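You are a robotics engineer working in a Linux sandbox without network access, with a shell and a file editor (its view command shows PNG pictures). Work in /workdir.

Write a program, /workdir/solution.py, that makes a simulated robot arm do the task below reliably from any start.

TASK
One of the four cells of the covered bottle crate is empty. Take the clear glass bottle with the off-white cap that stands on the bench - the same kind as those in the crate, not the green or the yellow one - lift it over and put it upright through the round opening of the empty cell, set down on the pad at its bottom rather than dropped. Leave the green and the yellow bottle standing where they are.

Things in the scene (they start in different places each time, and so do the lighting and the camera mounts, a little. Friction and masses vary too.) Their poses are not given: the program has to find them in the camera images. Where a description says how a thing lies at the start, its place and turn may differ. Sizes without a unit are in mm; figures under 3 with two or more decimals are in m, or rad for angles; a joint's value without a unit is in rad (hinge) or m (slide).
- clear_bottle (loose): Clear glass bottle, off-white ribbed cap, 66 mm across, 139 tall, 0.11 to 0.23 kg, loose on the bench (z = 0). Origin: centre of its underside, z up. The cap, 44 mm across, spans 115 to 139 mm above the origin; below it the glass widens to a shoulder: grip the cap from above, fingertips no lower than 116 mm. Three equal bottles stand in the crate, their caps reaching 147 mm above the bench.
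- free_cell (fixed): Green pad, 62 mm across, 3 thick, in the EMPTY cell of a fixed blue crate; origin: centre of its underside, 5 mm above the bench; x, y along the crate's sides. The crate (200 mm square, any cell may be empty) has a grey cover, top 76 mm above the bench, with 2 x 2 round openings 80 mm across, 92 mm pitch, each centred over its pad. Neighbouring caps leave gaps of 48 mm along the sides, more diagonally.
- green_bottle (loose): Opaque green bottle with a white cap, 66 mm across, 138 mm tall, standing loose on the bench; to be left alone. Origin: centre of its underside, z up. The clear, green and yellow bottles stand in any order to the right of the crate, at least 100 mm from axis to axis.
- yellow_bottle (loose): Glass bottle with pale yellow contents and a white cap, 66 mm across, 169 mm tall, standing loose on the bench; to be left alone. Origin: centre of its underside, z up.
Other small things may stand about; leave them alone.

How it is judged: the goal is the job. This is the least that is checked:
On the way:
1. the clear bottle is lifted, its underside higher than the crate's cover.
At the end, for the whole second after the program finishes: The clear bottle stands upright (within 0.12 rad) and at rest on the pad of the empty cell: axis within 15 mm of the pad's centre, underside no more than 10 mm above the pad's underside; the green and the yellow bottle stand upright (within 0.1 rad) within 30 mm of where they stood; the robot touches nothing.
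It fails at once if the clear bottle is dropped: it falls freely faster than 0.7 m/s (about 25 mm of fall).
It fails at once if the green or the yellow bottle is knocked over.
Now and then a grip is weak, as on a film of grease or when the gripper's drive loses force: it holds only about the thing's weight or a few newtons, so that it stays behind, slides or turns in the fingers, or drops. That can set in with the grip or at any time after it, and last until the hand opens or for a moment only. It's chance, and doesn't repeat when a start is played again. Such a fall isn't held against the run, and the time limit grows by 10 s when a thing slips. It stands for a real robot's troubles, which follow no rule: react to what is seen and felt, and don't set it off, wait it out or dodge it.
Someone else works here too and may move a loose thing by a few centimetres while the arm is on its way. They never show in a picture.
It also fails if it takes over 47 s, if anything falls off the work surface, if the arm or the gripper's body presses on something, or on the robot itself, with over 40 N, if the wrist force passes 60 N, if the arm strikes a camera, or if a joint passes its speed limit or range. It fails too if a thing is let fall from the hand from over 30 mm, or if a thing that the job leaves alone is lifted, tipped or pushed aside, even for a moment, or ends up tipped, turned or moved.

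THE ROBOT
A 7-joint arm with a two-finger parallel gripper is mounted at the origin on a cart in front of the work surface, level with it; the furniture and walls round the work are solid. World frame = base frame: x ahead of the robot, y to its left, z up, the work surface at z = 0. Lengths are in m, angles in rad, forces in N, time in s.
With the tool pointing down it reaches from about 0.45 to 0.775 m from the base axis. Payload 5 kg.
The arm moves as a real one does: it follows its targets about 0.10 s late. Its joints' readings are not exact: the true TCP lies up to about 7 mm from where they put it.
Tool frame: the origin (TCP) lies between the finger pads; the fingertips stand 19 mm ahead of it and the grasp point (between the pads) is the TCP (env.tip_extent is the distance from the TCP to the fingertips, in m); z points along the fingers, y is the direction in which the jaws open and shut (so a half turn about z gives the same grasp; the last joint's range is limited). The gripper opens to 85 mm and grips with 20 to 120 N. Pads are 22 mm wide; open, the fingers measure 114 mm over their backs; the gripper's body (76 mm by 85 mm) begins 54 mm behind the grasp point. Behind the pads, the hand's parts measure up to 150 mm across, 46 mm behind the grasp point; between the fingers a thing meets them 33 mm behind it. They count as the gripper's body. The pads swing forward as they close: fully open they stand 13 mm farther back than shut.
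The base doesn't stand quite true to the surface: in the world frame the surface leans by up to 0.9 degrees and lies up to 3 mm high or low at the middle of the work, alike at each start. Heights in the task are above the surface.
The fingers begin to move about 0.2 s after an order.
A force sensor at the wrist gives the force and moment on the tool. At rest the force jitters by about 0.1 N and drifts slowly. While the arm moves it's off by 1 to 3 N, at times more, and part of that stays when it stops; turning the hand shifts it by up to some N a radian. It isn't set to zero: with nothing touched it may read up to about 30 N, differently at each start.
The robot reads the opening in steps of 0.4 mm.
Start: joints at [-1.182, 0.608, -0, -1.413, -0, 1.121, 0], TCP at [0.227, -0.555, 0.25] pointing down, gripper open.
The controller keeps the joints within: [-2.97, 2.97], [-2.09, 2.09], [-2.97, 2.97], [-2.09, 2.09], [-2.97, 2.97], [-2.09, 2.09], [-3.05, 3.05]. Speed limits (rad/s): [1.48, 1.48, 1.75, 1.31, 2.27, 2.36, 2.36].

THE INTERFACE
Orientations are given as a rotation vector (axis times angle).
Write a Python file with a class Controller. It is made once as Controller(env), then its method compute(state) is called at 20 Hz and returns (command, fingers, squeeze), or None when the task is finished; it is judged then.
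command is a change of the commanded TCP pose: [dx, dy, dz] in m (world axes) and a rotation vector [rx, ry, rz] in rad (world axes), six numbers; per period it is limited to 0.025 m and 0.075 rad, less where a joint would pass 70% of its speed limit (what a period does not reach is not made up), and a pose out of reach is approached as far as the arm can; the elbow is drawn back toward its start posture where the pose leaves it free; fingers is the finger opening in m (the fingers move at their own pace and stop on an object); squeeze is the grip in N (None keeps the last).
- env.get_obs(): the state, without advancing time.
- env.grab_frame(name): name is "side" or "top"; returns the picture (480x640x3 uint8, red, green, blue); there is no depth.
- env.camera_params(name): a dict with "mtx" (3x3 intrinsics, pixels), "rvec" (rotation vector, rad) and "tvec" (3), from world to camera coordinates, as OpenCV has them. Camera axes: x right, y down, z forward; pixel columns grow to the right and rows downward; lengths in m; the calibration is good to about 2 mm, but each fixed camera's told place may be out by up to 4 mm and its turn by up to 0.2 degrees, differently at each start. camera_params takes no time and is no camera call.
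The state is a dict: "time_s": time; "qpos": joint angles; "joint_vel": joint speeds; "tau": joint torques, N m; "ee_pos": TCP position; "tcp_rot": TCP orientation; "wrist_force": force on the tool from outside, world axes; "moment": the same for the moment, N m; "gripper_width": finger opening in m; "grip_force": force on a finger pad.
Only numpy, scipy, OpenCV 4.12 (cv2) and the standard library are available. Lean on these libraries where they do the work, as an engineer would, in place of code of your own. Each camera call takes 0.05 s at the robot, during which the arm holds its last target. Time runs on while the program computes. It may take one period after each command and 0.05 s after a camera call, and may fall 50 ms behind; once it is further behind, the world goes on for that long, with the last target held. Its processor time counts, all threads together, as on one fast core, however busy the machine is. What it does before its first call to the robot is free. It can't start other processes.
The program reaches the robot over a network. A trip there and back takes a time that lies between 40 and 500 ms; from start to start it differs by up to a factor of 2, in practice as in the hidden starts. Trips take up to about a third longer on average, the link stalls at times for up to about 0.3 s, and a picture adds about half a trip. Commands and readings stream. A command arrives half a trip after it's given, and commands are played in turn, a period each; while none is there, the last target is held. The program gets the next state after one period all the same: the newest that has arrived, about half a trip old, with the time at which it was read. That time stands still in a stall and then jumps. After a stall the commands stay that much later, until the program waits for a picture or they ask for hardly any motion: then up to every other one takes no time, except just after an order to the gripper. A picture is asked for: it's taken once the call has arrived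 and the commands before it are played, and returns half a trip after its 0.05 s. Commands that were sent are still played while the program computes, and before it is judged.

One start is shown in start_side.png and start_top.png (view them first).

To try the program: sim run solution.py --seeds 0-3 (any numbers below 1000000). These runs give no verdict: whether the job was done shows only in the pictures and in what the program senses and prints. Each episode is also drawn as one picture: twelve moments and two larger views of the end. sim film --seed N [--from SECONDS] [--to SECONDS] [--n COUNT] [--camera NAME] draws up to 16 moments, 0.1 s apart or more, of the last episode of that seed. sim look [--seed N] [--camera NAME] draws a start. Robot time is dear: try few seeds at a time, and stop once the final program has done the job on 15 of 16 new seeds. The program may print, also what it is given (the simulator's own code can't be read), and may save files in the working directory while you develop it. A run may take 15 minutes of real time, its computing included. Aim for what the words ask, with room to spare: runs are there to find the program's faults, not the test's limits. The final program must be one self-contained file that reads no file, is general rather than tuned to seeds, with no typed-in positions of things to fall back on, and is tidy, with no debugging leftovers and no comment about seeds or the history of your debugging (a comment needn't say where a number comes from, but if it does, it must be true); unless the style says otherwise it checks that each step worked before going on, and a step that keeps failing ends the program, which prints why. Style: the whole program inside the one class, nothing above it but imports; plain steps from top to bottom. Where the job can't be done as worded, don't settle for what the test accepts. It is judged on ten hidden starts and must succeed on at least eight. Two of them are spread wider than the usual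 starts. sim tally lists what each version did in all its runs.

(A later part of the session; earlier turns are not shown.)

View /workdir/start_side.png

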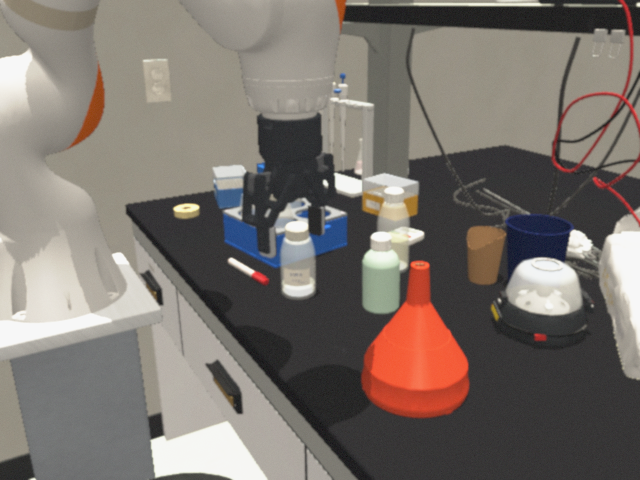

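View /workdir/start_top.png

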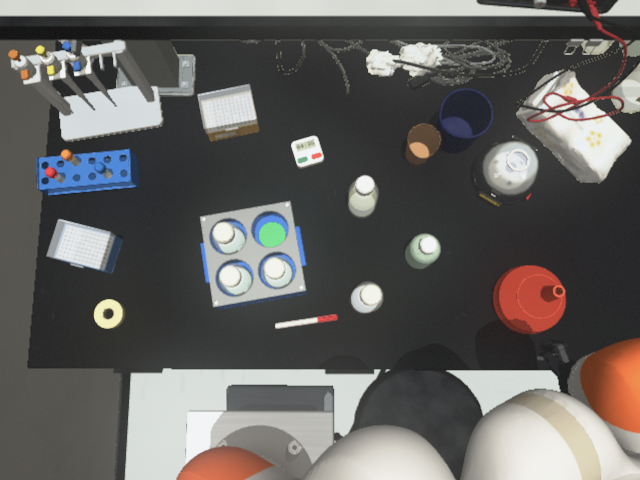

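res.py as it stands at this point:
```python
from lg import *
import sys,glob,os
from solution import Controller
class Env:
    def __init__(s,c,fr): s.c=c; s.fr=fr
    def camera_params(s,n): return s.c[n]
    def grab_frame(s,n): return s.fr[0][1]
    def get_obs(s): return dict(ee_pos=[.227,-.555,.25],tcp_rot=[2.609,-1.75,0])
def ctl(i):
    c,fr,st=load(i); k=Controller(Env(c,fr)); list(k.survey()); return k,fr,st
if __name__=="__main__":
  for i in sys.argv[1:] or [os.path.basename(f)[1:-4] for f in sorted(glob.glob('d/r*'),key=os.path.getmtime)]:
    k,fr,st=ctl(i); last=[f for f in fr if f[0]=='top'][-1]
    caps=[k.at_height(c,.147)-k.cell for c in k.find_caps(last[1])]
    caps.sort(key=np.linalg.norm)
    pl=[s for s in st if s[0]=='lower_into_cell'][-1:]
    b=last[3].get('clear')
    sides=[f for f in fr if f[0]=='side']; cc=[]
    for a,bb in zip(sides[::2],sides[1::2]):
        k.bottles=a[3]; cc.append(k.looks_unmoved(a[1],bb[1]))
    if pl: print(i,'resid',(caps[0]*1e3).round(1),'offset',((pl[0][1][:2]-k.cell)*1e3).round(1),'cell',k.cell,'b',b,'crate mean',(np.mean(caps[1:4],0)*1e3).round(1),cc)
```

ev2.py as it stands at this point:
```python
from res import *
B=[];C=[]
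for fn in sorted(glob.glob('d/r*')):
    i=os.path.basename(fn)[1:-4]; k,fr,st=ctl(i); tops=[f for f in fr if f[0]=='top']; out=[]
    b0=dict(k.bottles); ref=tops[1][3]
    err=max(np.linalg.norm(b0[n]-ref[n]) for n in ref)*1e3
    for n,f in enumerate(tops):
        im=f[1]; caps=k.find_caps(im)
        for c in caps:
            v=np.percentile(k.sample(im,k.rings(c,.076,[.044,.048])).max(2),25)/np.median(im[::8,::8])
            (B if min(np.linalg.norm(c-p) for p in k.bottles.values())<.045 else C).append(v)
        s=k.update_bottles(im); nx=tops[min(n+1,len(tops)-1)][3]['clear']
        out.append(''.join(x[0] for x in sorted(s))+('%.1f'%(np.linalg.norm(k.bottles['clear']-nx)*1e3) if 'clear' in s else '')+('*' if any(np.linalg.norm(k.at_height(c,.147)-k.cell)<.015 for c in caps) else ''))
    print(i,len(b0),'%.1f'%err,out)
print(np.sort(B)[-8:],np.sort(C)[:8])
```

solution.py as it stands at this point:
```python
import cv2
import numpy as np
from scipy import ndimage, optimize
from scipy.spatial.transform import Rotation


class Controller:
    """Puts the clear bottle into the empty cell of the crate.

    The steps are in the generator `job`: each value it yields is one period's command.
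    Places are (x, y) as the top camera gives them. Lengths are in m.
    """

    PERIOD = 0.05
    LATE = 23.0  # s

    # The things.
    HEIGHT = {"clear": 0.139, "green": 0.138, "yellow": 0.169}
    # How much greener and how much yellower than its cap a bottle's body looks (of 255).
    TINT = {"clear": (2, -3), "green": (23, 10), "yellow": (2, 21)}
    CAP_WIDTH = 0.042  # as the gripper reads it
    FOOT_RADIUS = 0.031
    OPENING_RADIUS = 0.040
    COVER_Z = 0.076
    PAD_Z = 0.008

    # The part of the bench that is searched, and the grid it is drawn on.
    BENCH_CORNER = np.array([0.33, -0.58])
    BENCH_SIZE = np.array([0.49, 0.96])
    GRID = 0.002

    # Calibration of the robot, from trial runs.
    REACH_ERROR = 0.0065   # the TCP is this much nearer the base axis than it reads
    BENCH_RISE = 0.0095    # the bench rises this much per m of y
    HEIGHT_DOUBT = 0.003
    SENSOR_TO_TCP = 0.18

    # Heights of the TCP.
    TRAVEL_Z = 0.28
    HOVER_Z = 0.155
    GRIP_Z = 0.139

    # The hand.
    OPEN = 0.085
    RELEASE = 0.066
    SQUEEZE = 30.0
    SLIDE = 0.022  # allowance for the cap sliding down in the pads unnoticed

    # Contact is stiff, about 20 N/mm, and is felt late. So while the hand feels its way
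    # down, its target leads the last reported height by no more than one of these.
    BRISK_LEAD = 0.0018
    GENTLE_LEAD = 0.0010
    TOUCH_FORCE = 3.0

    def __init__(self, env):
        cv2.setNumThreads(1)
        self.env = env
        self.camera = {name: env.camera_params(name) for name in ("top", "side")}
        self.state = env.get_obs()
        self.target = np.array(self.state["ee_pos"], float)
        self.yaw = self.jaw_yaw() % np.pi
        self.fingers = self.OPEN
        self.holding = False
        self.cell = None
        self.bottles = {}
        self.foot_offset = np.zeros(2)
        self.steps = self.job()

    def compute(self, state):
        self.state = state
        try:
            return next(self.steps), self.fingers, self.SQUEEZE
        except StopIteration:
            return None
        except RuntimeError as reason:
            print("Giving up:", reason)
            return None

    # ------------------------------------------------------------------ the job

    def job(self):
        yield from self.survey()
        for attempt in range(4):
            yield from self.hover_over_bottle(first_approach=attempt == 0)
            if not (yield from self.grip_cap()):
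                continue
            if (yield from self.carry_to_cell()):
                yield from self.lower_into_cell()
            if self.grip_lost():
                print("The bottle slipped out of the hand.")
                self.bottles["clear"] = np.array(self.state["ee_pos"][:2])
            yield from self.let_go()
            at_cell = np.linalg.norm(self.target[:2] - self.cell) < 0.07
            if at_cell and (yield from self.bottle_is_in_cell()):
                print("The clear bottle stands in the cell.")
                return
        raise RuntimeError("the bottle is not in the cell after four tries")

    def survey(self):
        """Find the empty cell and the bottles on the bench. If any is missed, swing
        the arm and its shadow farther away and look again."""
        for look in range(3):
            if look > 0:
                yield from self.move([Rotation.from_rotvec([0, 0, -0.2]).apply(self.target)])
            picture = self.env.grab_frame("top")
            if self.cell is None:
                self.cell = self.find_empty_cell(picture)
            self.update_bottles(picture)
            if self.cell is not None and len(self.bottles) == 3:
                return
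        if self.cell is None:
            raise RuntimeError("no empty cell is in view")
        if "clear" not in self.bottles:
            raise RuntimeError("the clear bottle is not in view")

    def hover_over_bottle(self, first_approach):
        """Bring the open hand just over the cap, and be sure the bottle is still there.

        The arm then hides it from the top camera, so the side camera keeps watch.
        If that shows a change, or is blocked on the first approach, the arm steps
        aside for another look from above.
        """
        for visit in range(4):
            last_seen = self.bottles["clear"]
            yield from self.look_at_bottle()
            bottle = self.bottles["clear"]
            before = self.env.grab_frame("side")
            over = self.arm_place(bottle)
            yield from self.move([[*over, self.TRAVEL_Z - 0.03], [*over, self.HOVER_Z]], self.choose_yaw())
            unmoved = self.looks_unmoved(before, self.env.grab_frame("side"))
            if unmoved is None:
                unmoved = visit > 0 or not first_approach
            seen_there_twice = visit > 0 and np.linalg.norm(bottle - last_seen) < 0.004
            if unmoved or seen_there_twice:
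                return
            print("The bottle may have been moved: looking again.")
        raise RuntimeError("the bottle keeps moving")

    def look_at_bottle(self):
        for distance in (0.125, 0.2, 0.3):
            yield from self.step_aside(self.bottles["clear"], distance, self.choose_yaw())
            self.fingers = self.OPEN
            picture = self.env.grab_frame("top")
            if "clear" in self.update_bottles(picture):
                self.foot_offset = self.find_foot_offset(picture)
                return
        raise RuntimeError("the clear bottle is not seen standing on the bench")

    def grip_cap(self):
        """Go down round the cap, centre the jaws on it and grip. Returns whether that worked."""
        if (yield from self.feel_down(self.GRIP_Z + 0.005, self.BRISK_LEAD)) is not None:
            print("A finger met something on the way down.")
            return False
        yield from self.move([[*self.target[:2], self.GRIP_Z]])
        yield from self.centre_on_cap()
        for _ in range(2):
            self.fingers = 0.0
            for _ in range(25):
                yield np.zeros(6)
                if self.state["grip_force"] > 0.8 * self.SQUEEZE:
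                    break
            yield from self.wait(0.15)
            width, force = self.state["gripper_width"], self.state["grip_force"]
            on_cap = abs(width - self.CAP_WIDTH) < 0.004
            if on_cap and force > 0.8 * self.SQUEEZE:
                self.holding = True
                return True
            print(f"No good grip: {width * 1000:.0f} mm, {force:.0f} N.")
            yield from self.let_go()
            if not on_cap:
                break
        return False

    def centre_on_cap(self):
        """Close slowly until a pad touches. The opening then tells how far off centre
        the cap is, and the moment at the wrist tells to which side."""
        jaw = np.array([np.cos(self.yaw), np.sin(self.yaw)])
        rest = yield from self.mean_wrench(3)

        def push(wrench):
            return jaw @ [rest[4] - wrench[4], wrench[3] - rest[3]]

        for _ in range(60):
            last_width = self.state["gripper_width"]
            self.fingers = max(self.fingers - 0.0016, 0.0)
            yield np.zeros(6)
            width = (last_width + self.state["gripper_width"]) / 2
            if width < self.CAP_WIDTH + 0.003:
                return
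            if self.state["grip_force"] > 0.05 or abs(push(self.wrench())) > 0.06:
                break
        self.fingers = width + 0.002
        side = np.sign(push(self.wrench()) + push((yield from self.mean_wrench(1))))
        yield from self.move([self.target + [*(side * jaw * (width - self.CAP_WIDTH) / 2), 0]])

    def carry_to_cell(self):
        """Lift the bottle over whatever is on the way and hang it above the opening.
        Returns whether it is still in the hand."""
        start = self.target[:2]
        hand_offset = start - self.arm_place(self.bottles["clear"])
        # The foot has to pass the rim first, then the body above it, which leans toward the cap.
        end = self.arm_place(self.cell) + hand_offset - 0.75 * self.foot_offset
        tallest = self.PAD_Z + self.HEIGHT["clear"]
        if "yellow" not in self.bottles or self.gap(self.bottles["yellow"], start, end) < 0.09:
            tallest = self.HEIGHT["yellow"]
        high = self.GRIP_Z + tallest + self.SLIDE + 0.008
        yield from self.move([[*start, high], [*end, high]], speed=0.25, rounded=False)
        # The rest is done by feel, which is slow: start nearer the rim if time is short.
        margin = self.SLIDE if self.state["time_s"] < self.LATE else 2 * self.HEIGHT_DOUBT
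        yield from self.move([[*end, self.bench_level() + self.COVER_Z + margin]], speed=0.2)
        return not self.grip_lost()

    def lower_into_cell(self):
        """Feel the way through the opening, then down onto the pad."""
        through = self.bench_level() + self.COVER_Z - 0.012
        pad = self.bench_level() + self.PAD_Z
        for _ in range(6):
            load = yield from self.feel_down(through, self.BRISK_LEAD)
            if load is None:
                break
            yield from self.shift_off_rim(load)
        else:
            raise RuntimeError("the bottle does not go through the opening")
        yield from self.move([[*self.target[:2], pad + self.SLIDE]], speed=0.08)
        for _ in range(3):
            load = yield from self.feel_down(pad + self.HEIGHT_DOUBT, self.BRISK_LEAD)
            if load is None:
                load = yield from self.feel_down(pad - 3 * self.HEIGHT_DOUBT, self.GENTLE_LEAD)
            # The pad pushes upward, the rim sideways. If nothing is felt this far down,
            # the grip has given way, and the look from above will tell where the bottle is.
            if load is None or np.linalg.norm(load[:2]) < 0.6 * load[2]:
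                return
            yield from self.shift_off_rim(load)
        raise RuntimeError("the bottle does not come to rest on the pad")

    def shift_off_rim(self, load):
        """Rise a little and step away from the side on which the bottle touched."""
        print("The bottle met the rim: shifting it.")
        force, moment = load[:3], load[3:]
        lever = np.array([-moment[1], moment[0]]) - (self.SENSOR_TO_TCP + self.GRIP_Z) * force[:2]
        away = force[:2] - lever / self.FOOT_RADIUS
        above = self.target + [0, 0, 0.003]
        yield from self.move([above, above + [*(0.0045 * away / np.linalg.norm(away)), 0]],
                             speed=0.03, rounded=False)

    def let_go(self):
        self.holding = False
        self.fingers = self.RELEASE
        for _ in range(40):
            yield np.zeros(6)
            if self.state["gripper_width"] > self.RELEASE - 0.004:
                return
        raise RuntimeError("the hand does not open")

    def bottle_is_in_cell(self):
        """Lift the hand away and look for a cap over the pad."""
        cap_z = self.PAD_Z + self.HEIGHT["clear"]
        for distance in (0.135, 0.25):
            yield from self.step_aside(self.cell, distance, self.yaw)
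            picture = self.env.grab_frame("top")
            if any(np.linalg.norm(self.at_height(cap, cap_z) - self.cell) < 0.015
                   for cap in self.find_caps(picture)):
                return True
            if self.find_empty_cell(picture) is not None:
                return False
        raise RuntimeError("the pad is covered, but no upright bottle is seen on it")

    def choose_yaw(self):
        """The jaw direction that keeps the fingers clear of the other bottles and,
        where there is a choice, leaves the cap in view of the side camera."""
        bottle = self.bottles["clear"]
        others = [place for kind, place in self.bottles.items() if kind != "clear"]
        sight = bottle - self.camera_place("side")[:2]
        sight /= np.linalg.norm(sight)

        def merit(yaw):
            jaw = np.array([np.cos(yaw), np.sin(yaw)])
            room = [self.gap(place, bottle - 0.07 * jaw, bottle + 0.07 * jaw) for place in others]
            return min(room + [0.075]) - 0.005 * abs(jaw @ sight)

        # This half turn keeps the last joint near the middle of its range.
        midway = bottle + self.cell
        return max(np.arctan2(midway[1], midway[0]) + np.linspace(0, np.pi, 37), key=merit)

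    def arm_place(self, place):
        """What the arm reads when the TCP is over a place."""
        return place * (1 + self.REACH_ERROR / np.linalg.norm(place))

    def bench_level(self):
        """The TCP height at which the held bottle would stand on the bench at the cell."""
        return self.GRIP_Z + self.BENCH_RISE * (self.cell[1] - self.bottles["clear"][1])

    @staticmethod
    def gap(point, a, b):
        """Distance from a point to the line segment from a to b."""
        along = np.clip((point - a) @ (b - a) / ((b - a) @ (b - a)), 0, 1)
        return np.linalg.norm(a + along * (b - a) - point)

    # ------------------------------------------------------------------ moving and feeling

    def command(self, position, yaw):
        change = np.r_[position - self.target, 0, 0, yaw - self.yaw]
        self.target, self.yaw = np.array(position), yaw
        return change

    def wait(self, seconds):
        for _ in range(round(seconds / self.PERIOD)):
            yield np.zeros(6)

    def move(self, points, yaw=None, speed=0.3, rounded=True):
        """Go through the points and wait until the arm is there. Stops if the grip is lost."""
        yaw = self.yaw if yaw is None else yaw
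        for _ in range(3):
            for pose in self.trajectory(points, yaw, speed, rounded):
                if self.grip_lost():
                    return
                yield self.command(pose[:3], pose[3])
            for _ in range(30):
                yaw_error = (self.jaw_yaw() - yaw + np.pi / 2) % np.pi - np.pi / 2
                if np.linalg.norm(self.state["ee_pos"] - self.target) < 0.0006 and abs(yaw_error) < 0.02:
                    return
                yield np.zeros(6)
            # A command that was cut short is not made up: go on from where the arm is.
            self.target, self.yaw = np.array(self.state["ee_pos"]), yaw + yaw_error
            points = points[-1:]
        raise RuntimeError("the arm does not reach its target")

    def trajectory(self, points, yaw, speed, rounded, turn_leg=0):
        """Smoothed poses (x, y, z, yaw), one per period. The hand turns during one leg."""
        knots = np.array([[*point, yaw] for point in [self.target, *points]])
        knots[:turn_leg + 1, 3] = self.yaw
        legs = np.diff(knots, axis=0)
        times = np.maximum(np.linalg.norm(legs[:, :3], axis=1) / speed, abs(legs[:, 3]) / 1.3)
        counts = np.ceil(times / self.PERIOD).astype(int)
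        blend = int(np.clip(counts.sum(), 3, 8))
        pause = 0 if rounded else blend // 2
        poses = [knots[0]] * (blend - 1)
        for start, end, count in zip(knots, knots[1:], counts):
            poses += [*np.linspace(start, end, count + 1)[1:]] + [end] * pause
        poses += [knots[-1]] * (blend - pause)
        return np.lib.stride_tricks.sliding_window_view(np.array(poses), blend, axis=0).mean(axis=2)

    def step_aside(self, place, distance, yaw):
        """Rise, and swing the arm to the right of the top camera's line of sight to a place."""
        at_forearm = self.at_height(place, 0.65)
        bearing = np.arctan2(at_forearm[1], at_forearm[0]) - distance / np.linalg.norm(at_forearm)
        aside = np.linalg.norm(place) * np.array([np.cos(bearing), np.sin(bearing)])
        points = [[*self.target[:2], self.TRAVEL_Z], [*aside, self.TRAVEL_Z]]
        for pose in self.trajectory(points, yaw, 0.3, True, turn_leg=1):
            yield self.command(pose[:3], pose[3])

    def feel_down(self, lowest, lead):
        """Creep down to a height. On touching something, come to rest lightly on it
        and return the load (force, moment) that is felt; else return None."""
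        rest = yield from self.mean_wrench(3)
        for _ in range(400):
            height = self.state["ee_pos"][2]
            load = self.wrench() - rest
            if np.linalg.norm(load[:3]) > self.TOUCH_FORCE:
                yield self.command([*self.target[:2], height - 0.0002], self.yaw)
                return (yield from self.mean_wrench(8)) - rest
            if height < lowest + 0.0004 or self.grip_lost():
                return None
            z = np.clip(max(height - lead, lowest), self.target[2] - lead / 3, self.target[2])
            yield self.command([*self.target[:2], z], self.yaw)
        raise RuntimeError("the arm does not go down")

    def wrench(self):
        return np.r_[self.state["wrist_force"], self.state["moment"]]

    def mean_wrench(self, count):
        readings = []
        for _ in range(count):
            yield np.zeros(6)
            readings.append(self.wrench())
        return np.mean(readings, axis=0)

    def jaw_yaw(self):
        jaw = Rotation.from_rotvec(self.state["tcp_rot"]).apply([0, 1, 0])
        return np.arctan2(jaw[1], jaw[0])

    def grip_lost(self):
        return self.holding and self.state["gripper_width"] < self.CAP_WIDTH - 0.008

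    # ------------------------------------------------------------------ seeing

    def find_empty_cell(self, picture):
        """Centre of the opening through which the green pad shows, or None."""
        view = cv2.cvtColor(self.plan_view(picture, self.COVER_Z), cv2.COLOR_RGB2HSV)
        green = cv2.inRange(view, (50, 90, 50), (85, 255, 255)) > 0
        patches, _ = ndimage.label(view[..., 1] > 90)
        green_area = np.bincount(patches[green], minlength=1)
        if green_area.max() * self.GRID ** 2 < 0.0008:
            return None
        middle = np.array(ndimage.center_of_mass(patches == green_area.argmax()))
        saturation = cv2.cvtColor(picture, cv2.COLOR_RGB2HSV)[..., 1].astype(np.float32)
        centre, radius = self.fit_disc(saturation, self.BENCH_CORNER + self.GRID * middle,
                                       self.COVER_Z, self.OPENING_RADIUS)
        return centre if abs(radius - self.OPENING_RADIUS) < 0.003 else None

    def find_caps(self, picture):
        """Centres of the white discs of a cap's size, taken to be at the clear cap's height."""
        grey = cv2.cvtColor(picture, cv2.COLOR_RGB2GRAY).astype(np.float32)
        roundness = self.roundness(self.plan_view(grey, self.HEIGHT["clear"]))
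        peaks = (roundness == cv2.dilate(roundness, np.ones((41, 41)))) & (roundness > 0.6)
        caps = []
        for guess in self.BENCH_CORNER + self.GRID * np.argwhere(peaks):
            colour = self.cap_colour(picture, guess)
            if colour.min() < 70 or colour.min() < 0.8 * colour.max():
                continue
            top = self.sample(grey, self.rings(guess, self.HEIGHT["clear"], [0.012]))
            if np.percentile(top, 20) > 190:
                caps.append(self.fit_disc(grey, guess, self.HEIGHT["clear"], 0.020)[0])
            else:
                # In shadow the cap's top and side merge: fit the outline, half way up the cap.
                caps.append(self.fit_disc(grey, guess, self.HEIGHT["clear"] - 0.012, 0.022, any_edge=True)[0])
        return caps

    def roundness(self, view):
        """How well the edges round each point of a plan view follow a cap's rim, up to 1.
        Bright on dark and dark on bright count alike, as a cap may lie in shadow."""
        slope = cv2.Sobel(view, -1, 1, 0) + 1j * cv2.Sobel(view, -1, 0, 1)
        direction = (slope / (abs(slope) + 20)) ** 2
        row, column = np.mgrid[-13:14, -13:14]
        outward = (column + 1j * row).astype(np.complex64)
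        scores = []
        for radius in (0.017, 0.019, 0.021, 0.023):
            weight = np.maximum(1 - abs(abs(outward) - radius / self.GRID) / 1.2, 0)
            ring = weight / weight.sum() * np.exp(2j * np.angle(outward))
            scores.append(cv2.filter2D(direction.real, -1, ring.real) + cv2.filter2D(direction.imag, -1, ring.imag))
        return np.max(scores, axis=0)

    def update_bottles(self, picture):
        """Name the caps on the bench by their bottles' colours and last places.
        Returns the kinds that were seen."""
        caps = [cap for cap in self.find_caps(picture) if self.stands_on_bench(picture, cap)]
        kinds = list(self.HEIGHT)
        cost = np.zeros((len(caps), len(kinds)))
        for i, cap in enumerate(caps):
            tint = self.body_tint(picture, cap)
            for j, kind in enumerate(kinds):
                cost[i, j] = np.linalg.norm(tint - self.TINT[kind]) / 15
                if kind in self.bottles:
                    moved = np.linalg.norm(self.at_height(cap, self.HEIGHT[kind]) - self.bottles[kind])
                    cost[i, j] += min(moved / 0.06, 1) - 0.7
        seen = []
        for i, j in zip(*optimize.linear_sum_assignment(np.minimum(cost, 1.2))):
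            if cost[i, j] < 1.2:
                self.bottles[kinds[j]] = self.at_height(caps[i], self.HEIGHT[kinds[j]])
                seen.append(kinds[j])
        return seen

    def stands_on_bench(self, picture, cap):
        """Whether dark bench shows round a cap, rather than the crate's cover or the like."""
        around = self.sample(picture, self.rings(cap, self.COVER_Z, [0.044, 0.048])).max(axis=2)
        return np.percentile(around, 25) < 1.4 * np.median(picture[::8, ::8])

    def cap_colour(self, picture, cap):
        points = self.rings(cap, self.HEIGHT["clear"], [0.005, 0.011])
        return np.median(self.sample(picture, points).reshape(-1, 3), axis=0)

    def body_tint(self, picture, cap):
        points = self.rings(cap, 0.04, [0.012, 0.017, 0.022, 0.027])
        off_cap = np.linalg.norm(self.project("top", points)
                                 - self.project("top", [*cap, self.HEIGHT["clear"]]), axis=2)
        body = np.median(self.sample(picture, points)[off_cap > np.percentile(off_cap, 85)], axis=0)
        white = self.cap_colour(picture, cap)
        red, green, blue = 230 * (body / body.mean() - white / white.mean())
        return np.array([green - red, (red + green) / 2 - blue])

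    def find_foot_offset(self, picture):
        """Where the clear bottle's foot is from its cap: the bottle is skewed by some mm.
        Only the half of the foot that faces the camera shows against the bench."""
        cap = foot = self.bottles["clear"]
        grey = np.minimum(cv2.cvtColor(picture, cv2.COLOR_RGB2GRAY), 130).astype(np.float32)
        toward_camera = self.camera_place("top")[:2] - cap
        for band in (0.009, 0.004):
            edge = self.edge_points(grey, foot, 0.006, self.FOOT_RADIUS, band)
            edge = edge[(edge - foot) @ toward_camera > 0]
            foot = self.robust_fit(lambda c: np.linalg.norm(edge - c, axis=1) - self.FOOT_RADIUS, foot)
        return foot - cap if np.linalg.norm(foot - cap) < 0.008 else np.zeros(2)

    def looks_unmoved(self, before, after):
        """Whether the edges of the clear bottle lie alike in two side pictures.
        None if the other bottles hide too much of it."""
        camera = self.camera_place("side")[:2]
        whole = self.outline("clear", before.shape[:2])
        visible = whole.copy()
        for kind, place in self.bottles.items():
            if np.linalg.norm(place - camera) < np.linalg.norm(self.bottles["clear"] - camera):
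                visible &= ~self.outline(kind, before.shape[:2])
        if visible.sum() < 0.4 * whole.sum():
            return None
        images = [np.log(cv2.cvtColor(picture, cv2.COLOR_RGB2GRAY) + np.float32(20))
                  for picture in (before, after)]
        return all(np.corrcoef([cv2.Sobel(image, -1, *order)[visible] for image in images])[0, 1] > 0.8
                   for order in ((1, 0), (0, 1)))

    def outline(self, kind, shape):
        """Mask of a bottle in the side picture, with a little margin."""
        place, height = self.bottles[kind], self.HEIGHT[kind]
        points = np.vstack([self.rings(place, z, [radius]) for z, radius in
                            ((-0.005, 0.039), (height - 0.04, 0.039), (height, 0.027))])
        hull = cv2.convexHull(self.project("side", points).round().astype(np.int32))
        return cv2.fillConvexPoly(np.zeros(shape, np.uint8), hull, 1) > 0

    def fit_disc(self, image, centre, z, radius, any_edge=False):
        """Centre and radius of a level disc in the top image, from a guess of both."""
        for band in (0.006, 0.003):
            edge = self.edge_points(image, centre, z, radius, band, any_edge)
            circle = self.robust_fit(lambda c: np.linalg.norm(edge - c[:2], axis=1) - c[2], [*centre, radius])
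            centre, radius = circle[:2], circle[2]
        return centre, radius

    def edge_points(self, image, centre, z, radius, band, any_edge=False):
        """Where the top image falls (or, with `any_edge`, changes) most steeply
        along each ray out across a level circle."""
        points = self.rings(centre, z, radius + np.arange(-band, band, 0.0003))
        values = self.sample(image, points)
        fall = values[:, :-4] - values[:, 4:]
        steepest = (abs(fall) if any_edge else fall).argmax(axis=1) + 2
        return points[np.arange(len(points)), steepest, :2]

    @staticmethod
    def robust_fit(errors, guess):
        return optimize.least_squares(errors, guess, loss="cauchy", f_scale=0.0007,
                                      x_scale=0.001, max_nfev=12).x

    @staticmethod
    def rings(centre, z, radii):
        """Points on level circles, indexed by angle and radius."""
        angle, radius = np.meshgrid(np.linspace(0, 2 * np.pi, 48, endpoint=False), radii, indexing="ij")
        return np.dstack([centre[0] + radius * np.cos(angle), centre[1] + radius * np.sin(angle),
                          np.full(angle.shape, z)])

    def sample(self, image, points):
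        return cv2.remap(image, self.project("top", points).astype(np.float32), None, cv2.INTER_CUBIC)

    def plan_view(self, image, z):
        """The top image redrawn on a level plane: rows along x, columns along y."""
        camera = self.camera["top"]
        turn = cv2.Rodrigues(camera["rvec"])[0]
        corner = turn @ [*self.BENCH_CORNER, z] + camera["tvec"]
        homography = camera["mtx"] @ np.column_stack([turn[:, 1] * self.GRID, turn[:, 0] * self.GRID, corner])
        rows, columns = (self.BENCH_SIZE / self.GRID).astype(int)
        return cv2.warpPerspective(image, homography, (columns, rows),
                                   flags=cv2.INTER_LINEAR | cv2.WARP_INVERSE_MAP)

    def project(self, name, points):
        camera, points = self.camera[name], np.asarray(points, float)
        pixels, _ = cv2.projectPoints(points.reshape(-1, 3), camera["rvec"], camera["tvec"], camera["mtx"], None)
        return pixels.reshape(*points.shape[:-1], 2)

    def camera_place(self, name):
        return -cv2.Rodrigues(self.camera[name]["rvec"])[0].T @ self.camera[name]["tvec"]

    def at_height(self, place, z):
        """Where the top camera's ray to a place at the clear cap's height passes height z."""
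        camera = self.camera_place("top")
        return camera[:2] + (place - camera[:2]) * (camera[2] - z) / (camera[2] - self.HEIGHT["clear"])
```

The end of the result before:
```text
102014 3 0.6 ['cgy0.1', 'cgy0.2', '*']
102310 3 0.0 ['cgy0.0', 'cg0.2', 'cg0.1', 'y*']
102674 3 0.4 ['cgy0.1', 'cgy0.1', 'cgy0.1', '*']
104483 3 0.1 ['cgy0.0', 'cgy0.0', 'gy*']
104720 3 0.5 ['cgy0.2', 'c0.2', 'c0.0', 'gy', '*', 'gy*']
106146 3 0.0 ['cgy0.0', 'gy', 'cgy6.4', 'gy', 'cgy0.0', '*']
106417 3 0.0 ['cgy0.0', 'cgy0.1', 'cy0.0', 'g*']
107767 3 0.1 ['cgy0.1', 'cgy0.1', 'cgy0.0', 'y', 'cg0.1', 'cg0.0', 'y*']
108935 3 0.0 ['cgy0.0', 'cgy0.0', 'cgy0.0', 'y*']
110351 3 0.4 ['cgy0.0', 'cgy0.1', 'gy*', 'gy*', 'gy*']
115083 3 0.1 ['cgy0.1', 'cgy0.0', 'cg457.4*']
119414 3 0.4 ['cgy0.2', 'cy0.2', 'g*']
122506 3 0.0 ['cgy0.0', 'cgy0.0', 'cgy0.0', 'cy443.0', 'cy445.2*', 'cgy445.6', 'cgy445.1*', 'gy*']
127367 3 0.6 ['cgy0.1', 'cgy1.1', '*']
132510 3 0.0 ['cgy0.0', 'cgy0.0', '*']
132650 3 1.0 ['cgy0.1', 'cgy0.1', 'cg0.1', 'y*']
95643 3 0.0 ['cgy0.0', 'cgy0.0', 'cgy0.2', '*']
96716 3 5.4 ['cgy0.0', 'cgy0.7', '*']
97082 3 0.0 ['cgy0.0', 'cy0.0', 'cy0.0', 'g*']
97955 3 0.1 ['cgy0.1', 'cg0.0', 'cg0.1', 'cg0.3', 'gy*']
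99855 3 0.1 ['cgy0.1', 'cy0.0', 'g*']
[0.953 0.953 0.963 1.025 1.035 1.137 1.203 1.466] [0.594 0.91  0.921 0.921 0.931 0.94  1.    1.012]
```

```bash
cd /workdir; cat > ev3.py <<'E'
from res import *
P=[];B=[];C=[]
for fn in sorted(glob.glob('d/r*')):
    i=os.path.basename(fn)[1:-4]; k,fr,st=ctl(i); tops=[f for f in fr if f[0]=='top']
    for n,f in enumerate(tops):
        im=f[1]
        for c in k.find_caps(im):
            v=np.percentile(k.sample(im,k.rings(c,.076,[.044,.048])).max(2),25)/np.median(im[::8,::8])
            s=k.sample(im,k.rings(c,.076,[.032,.035,.038])).astype(float); bl=np.mean(s[...,2]>1.3*s[...,0]+10)
            bench=min(np.linalg.norm(c-p) for p in k.bottles.values())<.045
            (B if bench else C).append(bl)
            if (bench and v>1.2) or (not bench and (v<1.5 or bl<.05)):
                u,w=k.project('top',[*c,.139]); p=cv2.resize(cv2.getRectSubPix(im[:,:,::-1].copy(),(70,70),(u,w)),(210,210)); cv2.putText(p,'%.2f %.2f %d'%(v,bl,np.median(im[::8,::8])),(0,15),0,.55,(0,0,255),2); P.append(p)
        if i=='106146' and n<5:
            u,w=k.project('top',[*k.bottles['clear'],.139]); r=k.roundness(k.plan_view(cv2.cvtColor(im,cv2.COLOR_RGB2GRAY).astype(np.float32),.139)); a,b=((k.bottles['clear']-k.BENCH_CORNER)/.002).astype(int)
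            p=cv2.resize(cv2.getRectSubPix(im[:,:,::-1].copy(),(70,70),(u,w)),(210,210)); cv2.putText(p,'R %.2f'%r[a-4:a+5,b-4:b+5].max(),(0,15),0,.55,(0,255,0),2); P.append(p)
print(np.sort(B)[-8:],np.sort(C)[:12])
P=P[:40]; P+=[P[0]*0]*(-len(P)%8); cv2.imwrite('m.png',np.vstack([np.hstack(P[i:i+8]) for i in range(0,len(P),8)]))
E
python3 ev3.py
```

View /workdir/m.png

```text
[0. 0. 0. 0. 0. 0. 0. 0.] [0.062 0.069 0.104 0.118 0.125 0.125 0.132 0.132 0.132 0.132 0.132 0.132]
```

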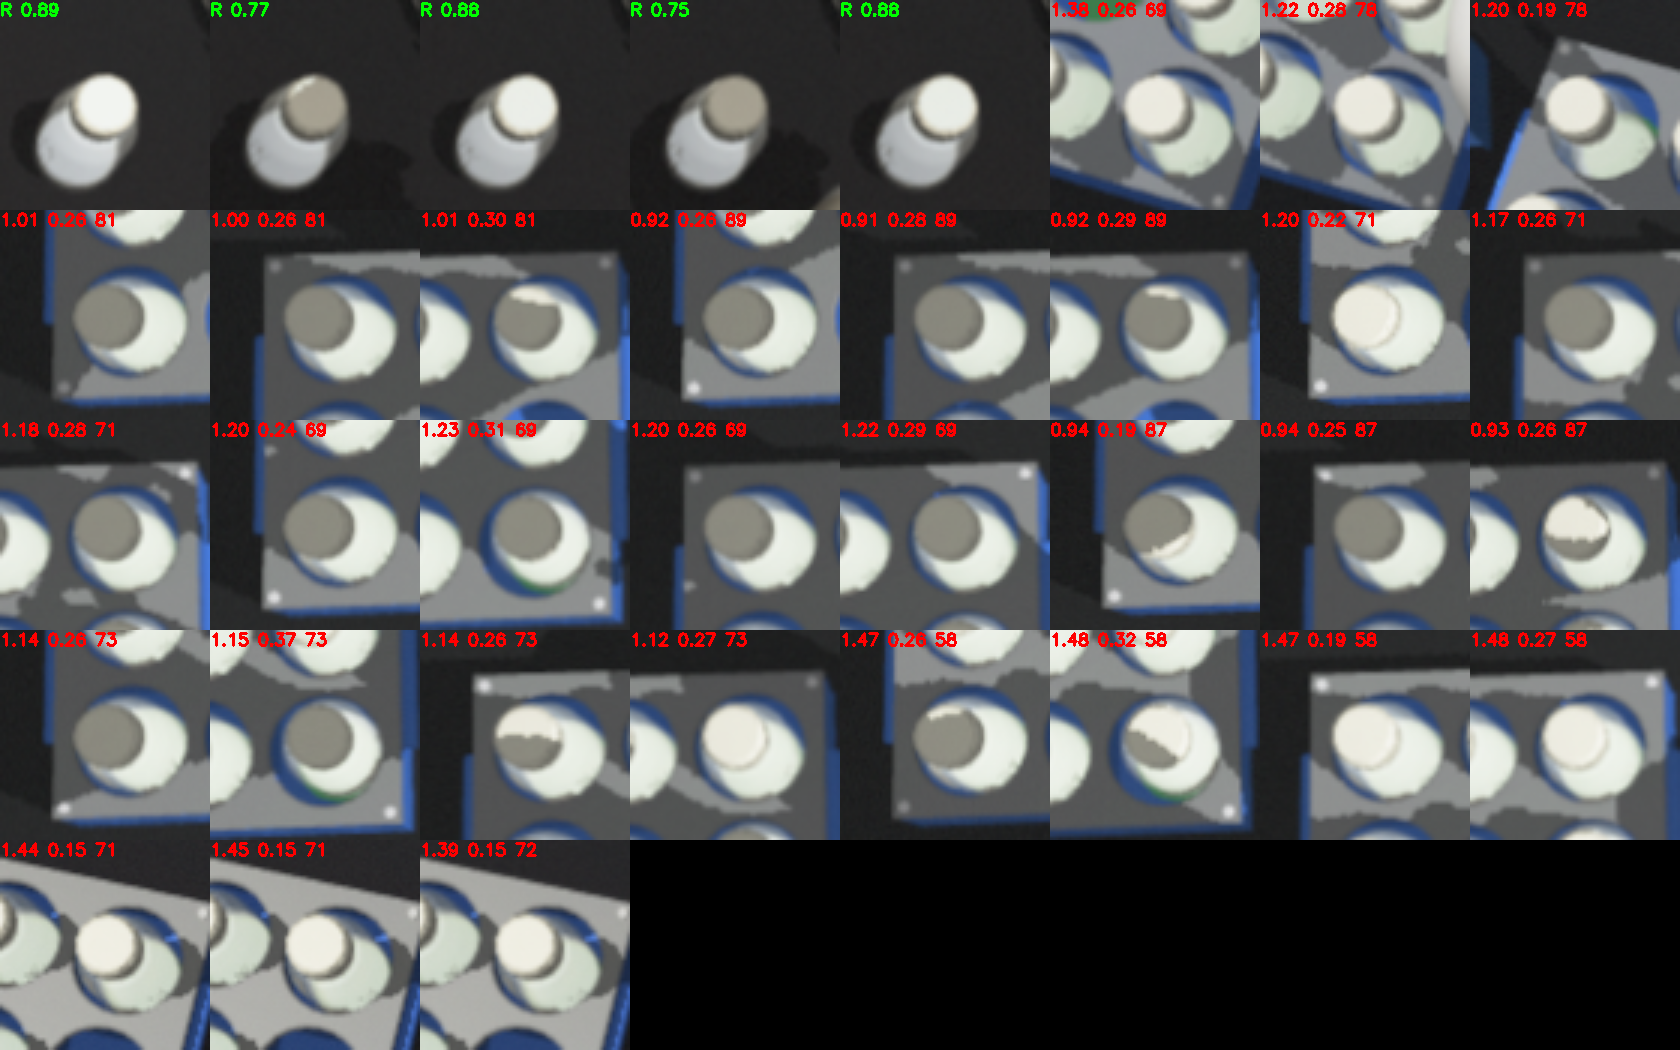

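```bash
cd /workdir; python3 - <<'E'
s=open('solution.py').read()
def R(a,b):
    global s
    assert s.count(a)==1,a
    s=s.replace(a,b)
a=s.index("    def stands_on_bench("); b=s.index("    def cap_colour(")
s=s[:a]+'''    def stands_on_bench(self, picture, cap):
        """Whether a cap has dark bench round it, and none of the blue inside of the crate."""
        near = self.sample(picture, self.rings(cap, self.COVER_Z, [0.032, 0.035, 0.038]))
        around = self.sample(picture, self.rings(cap, self.COVER_Z, [0.044, 0.048]))
        blue = near[..., 2] > 1.3 * near[..., 0] + 10
        return blue.mean() < 0.03 and np.percentile(around, 25) < 80

'''+s[b:]
R("""        caps = [cap for cap in self.find_caps(picture) if self.stands_on_bench(picture, cap)]
""","""        caps = self.find_caps(picture)
        colours = [self.cap_colour(picture, cap) for cap in caps]
        white = np.mean([colour for colour in colours if colour.mean() > self.LIT] or [np.ones(3)], axis=0)
        caps = [cap for cap in caps if self.stands_on_bench(picture, cap)]
""")
R("self.body_tint(picture, cap)","self.body_tint(picture, cap, white)")
R("def body_tint(self, picture, cap):","def body_tint(self, picture, cap, white):")
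R("        white = self.cap_colour(picture, cap)\n","")
R("np.percentile(top, 20) > 190","np.percentile(top, 20) > self.LIT")
R("than its cap a bottle's body","than the caps a bottle's body")
R("    CAP_WIDTH =","    LIT = 190  # a cap darker than this lies in shadow\n    CAP_WIDTH =")
open('solution.py','w').write(s)
E
python3 ev2.py | cut -c1-110; python3 - <<'E'
from res import *
T={n:[] for n in Controller.HEIGHT}
for fn in sorted(glob.glob('d/r*')):
    k,fr,st=ctl(os.path.basename(fn)[1:-4]); im=fr[0][1]; caps=k.find_caps(im)
    w=np.mean([c for c in [k.cap_colour(im,c) for c in caps] if c.mean()>190],0)
    for n in T: T[n].append(k.body_tint(im,min(caps,key=lambda c:np.linalg.norm(c-k.bottles[n])),w))
for n in T: print(n,np.mean(T[n],0),np.min(T[n],0),np.max(T[n],0))
print((np.array(T['yellow'])-T['clear'])[:,1].round())
E
```

```text
102014 3 0.6 ['cgy0.1', 'cgy0.2', '*']
102310 3 0.0 ['cgy0.0', 'cg0.2', 'cg0.1', 'y*']
102674 3 0.4 ['cgy0.1', 'cgy0.1', 'cgy0.1', '*']
104483 3 0.1 ['cgy0.0', 'cgy0.0', 'gy*']
104720 3 0.5 ['cgy0.2', 'c0.2', 'c0.0', 'gy', '*', 'gy*']
106146 3 0.0 ['cgy0.0', 'cgy1.5', 'cgy6.4', 'cgy5.0', 'cgy0.0', '*']
106417 3 0.0 ['cgy0.0', 'cgy0.1', 'cy0.0', 'g*']
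107767 3 0.1 ['cgy0.1', 'cgy0.1', 'cgy0.0', 'y', 'cg0.1', 'cg0.0', 'y*']
108935 3 0.0 ['cgy0.0', 'cgy0.0', 'cgy0.0', 'y*']
110351 3 0.4 ['cgy0.0', 'cgy0.1', 'gy*', 'gy*', 'gy*']
115083 3 0.1 ['cgy0.1', 'cgy0.0', 'g*']
119414 3 0.4 ['cgy0.2', 'cy0.2', 'g*']
122506 3 0.0 ['cgy0.0', 'cgy0.0', 'cgy0.0', 'y', 'y*', 'gy', 'gy*', 'gy*']
127367 3 0.6 ['cgy0.1', 'cgy1.1', '*']
132510 3 0.0 ['cgy0.0', 'cgy0.0', '*']
132650 3 1.0 ['cgy0.1', 'cgy0.1', 'cg0.1', 'y*']
95643 3 0.0 ['cgy0.0', 'cgy0.0', 'cgy0.2', '*']
96716 3 5.4 ['cgy0.0', 'cgy0.7', '*']
97082 3 0.0 ['cgy0.0', 'cy0.0', 'cy0.0', 'g*']
97955 3 0.1 ['cgy0.1', 'cg0.0', 'cg0.1', 'cg0.3', 'gy*']
99855 3 0.1 ['cgy0.1', 'cy0.0', 'g*']
[0.936 0.936 0.948 0.953 0.953 0.963 1.025 1.035] [0.594 0.91  0.921 0.921 0.931 0.94  0.943 1.   ]
clear [ 2.214 -0.116] [ 0.083 -6.759] [7.267 7.74 ]
green [25.876  7.982] [19.958  1.686] [29.668 17.948]
yellow [ 2.025 16.748] [-0.996 10.211] [ 7.528 25.32 ]
[15. 12. 19. 12. 11. 22. 18. 21. 22. 18. 21. 18. 18. 19. 17. 15. 14. 17.  9. 17. 22.]
```

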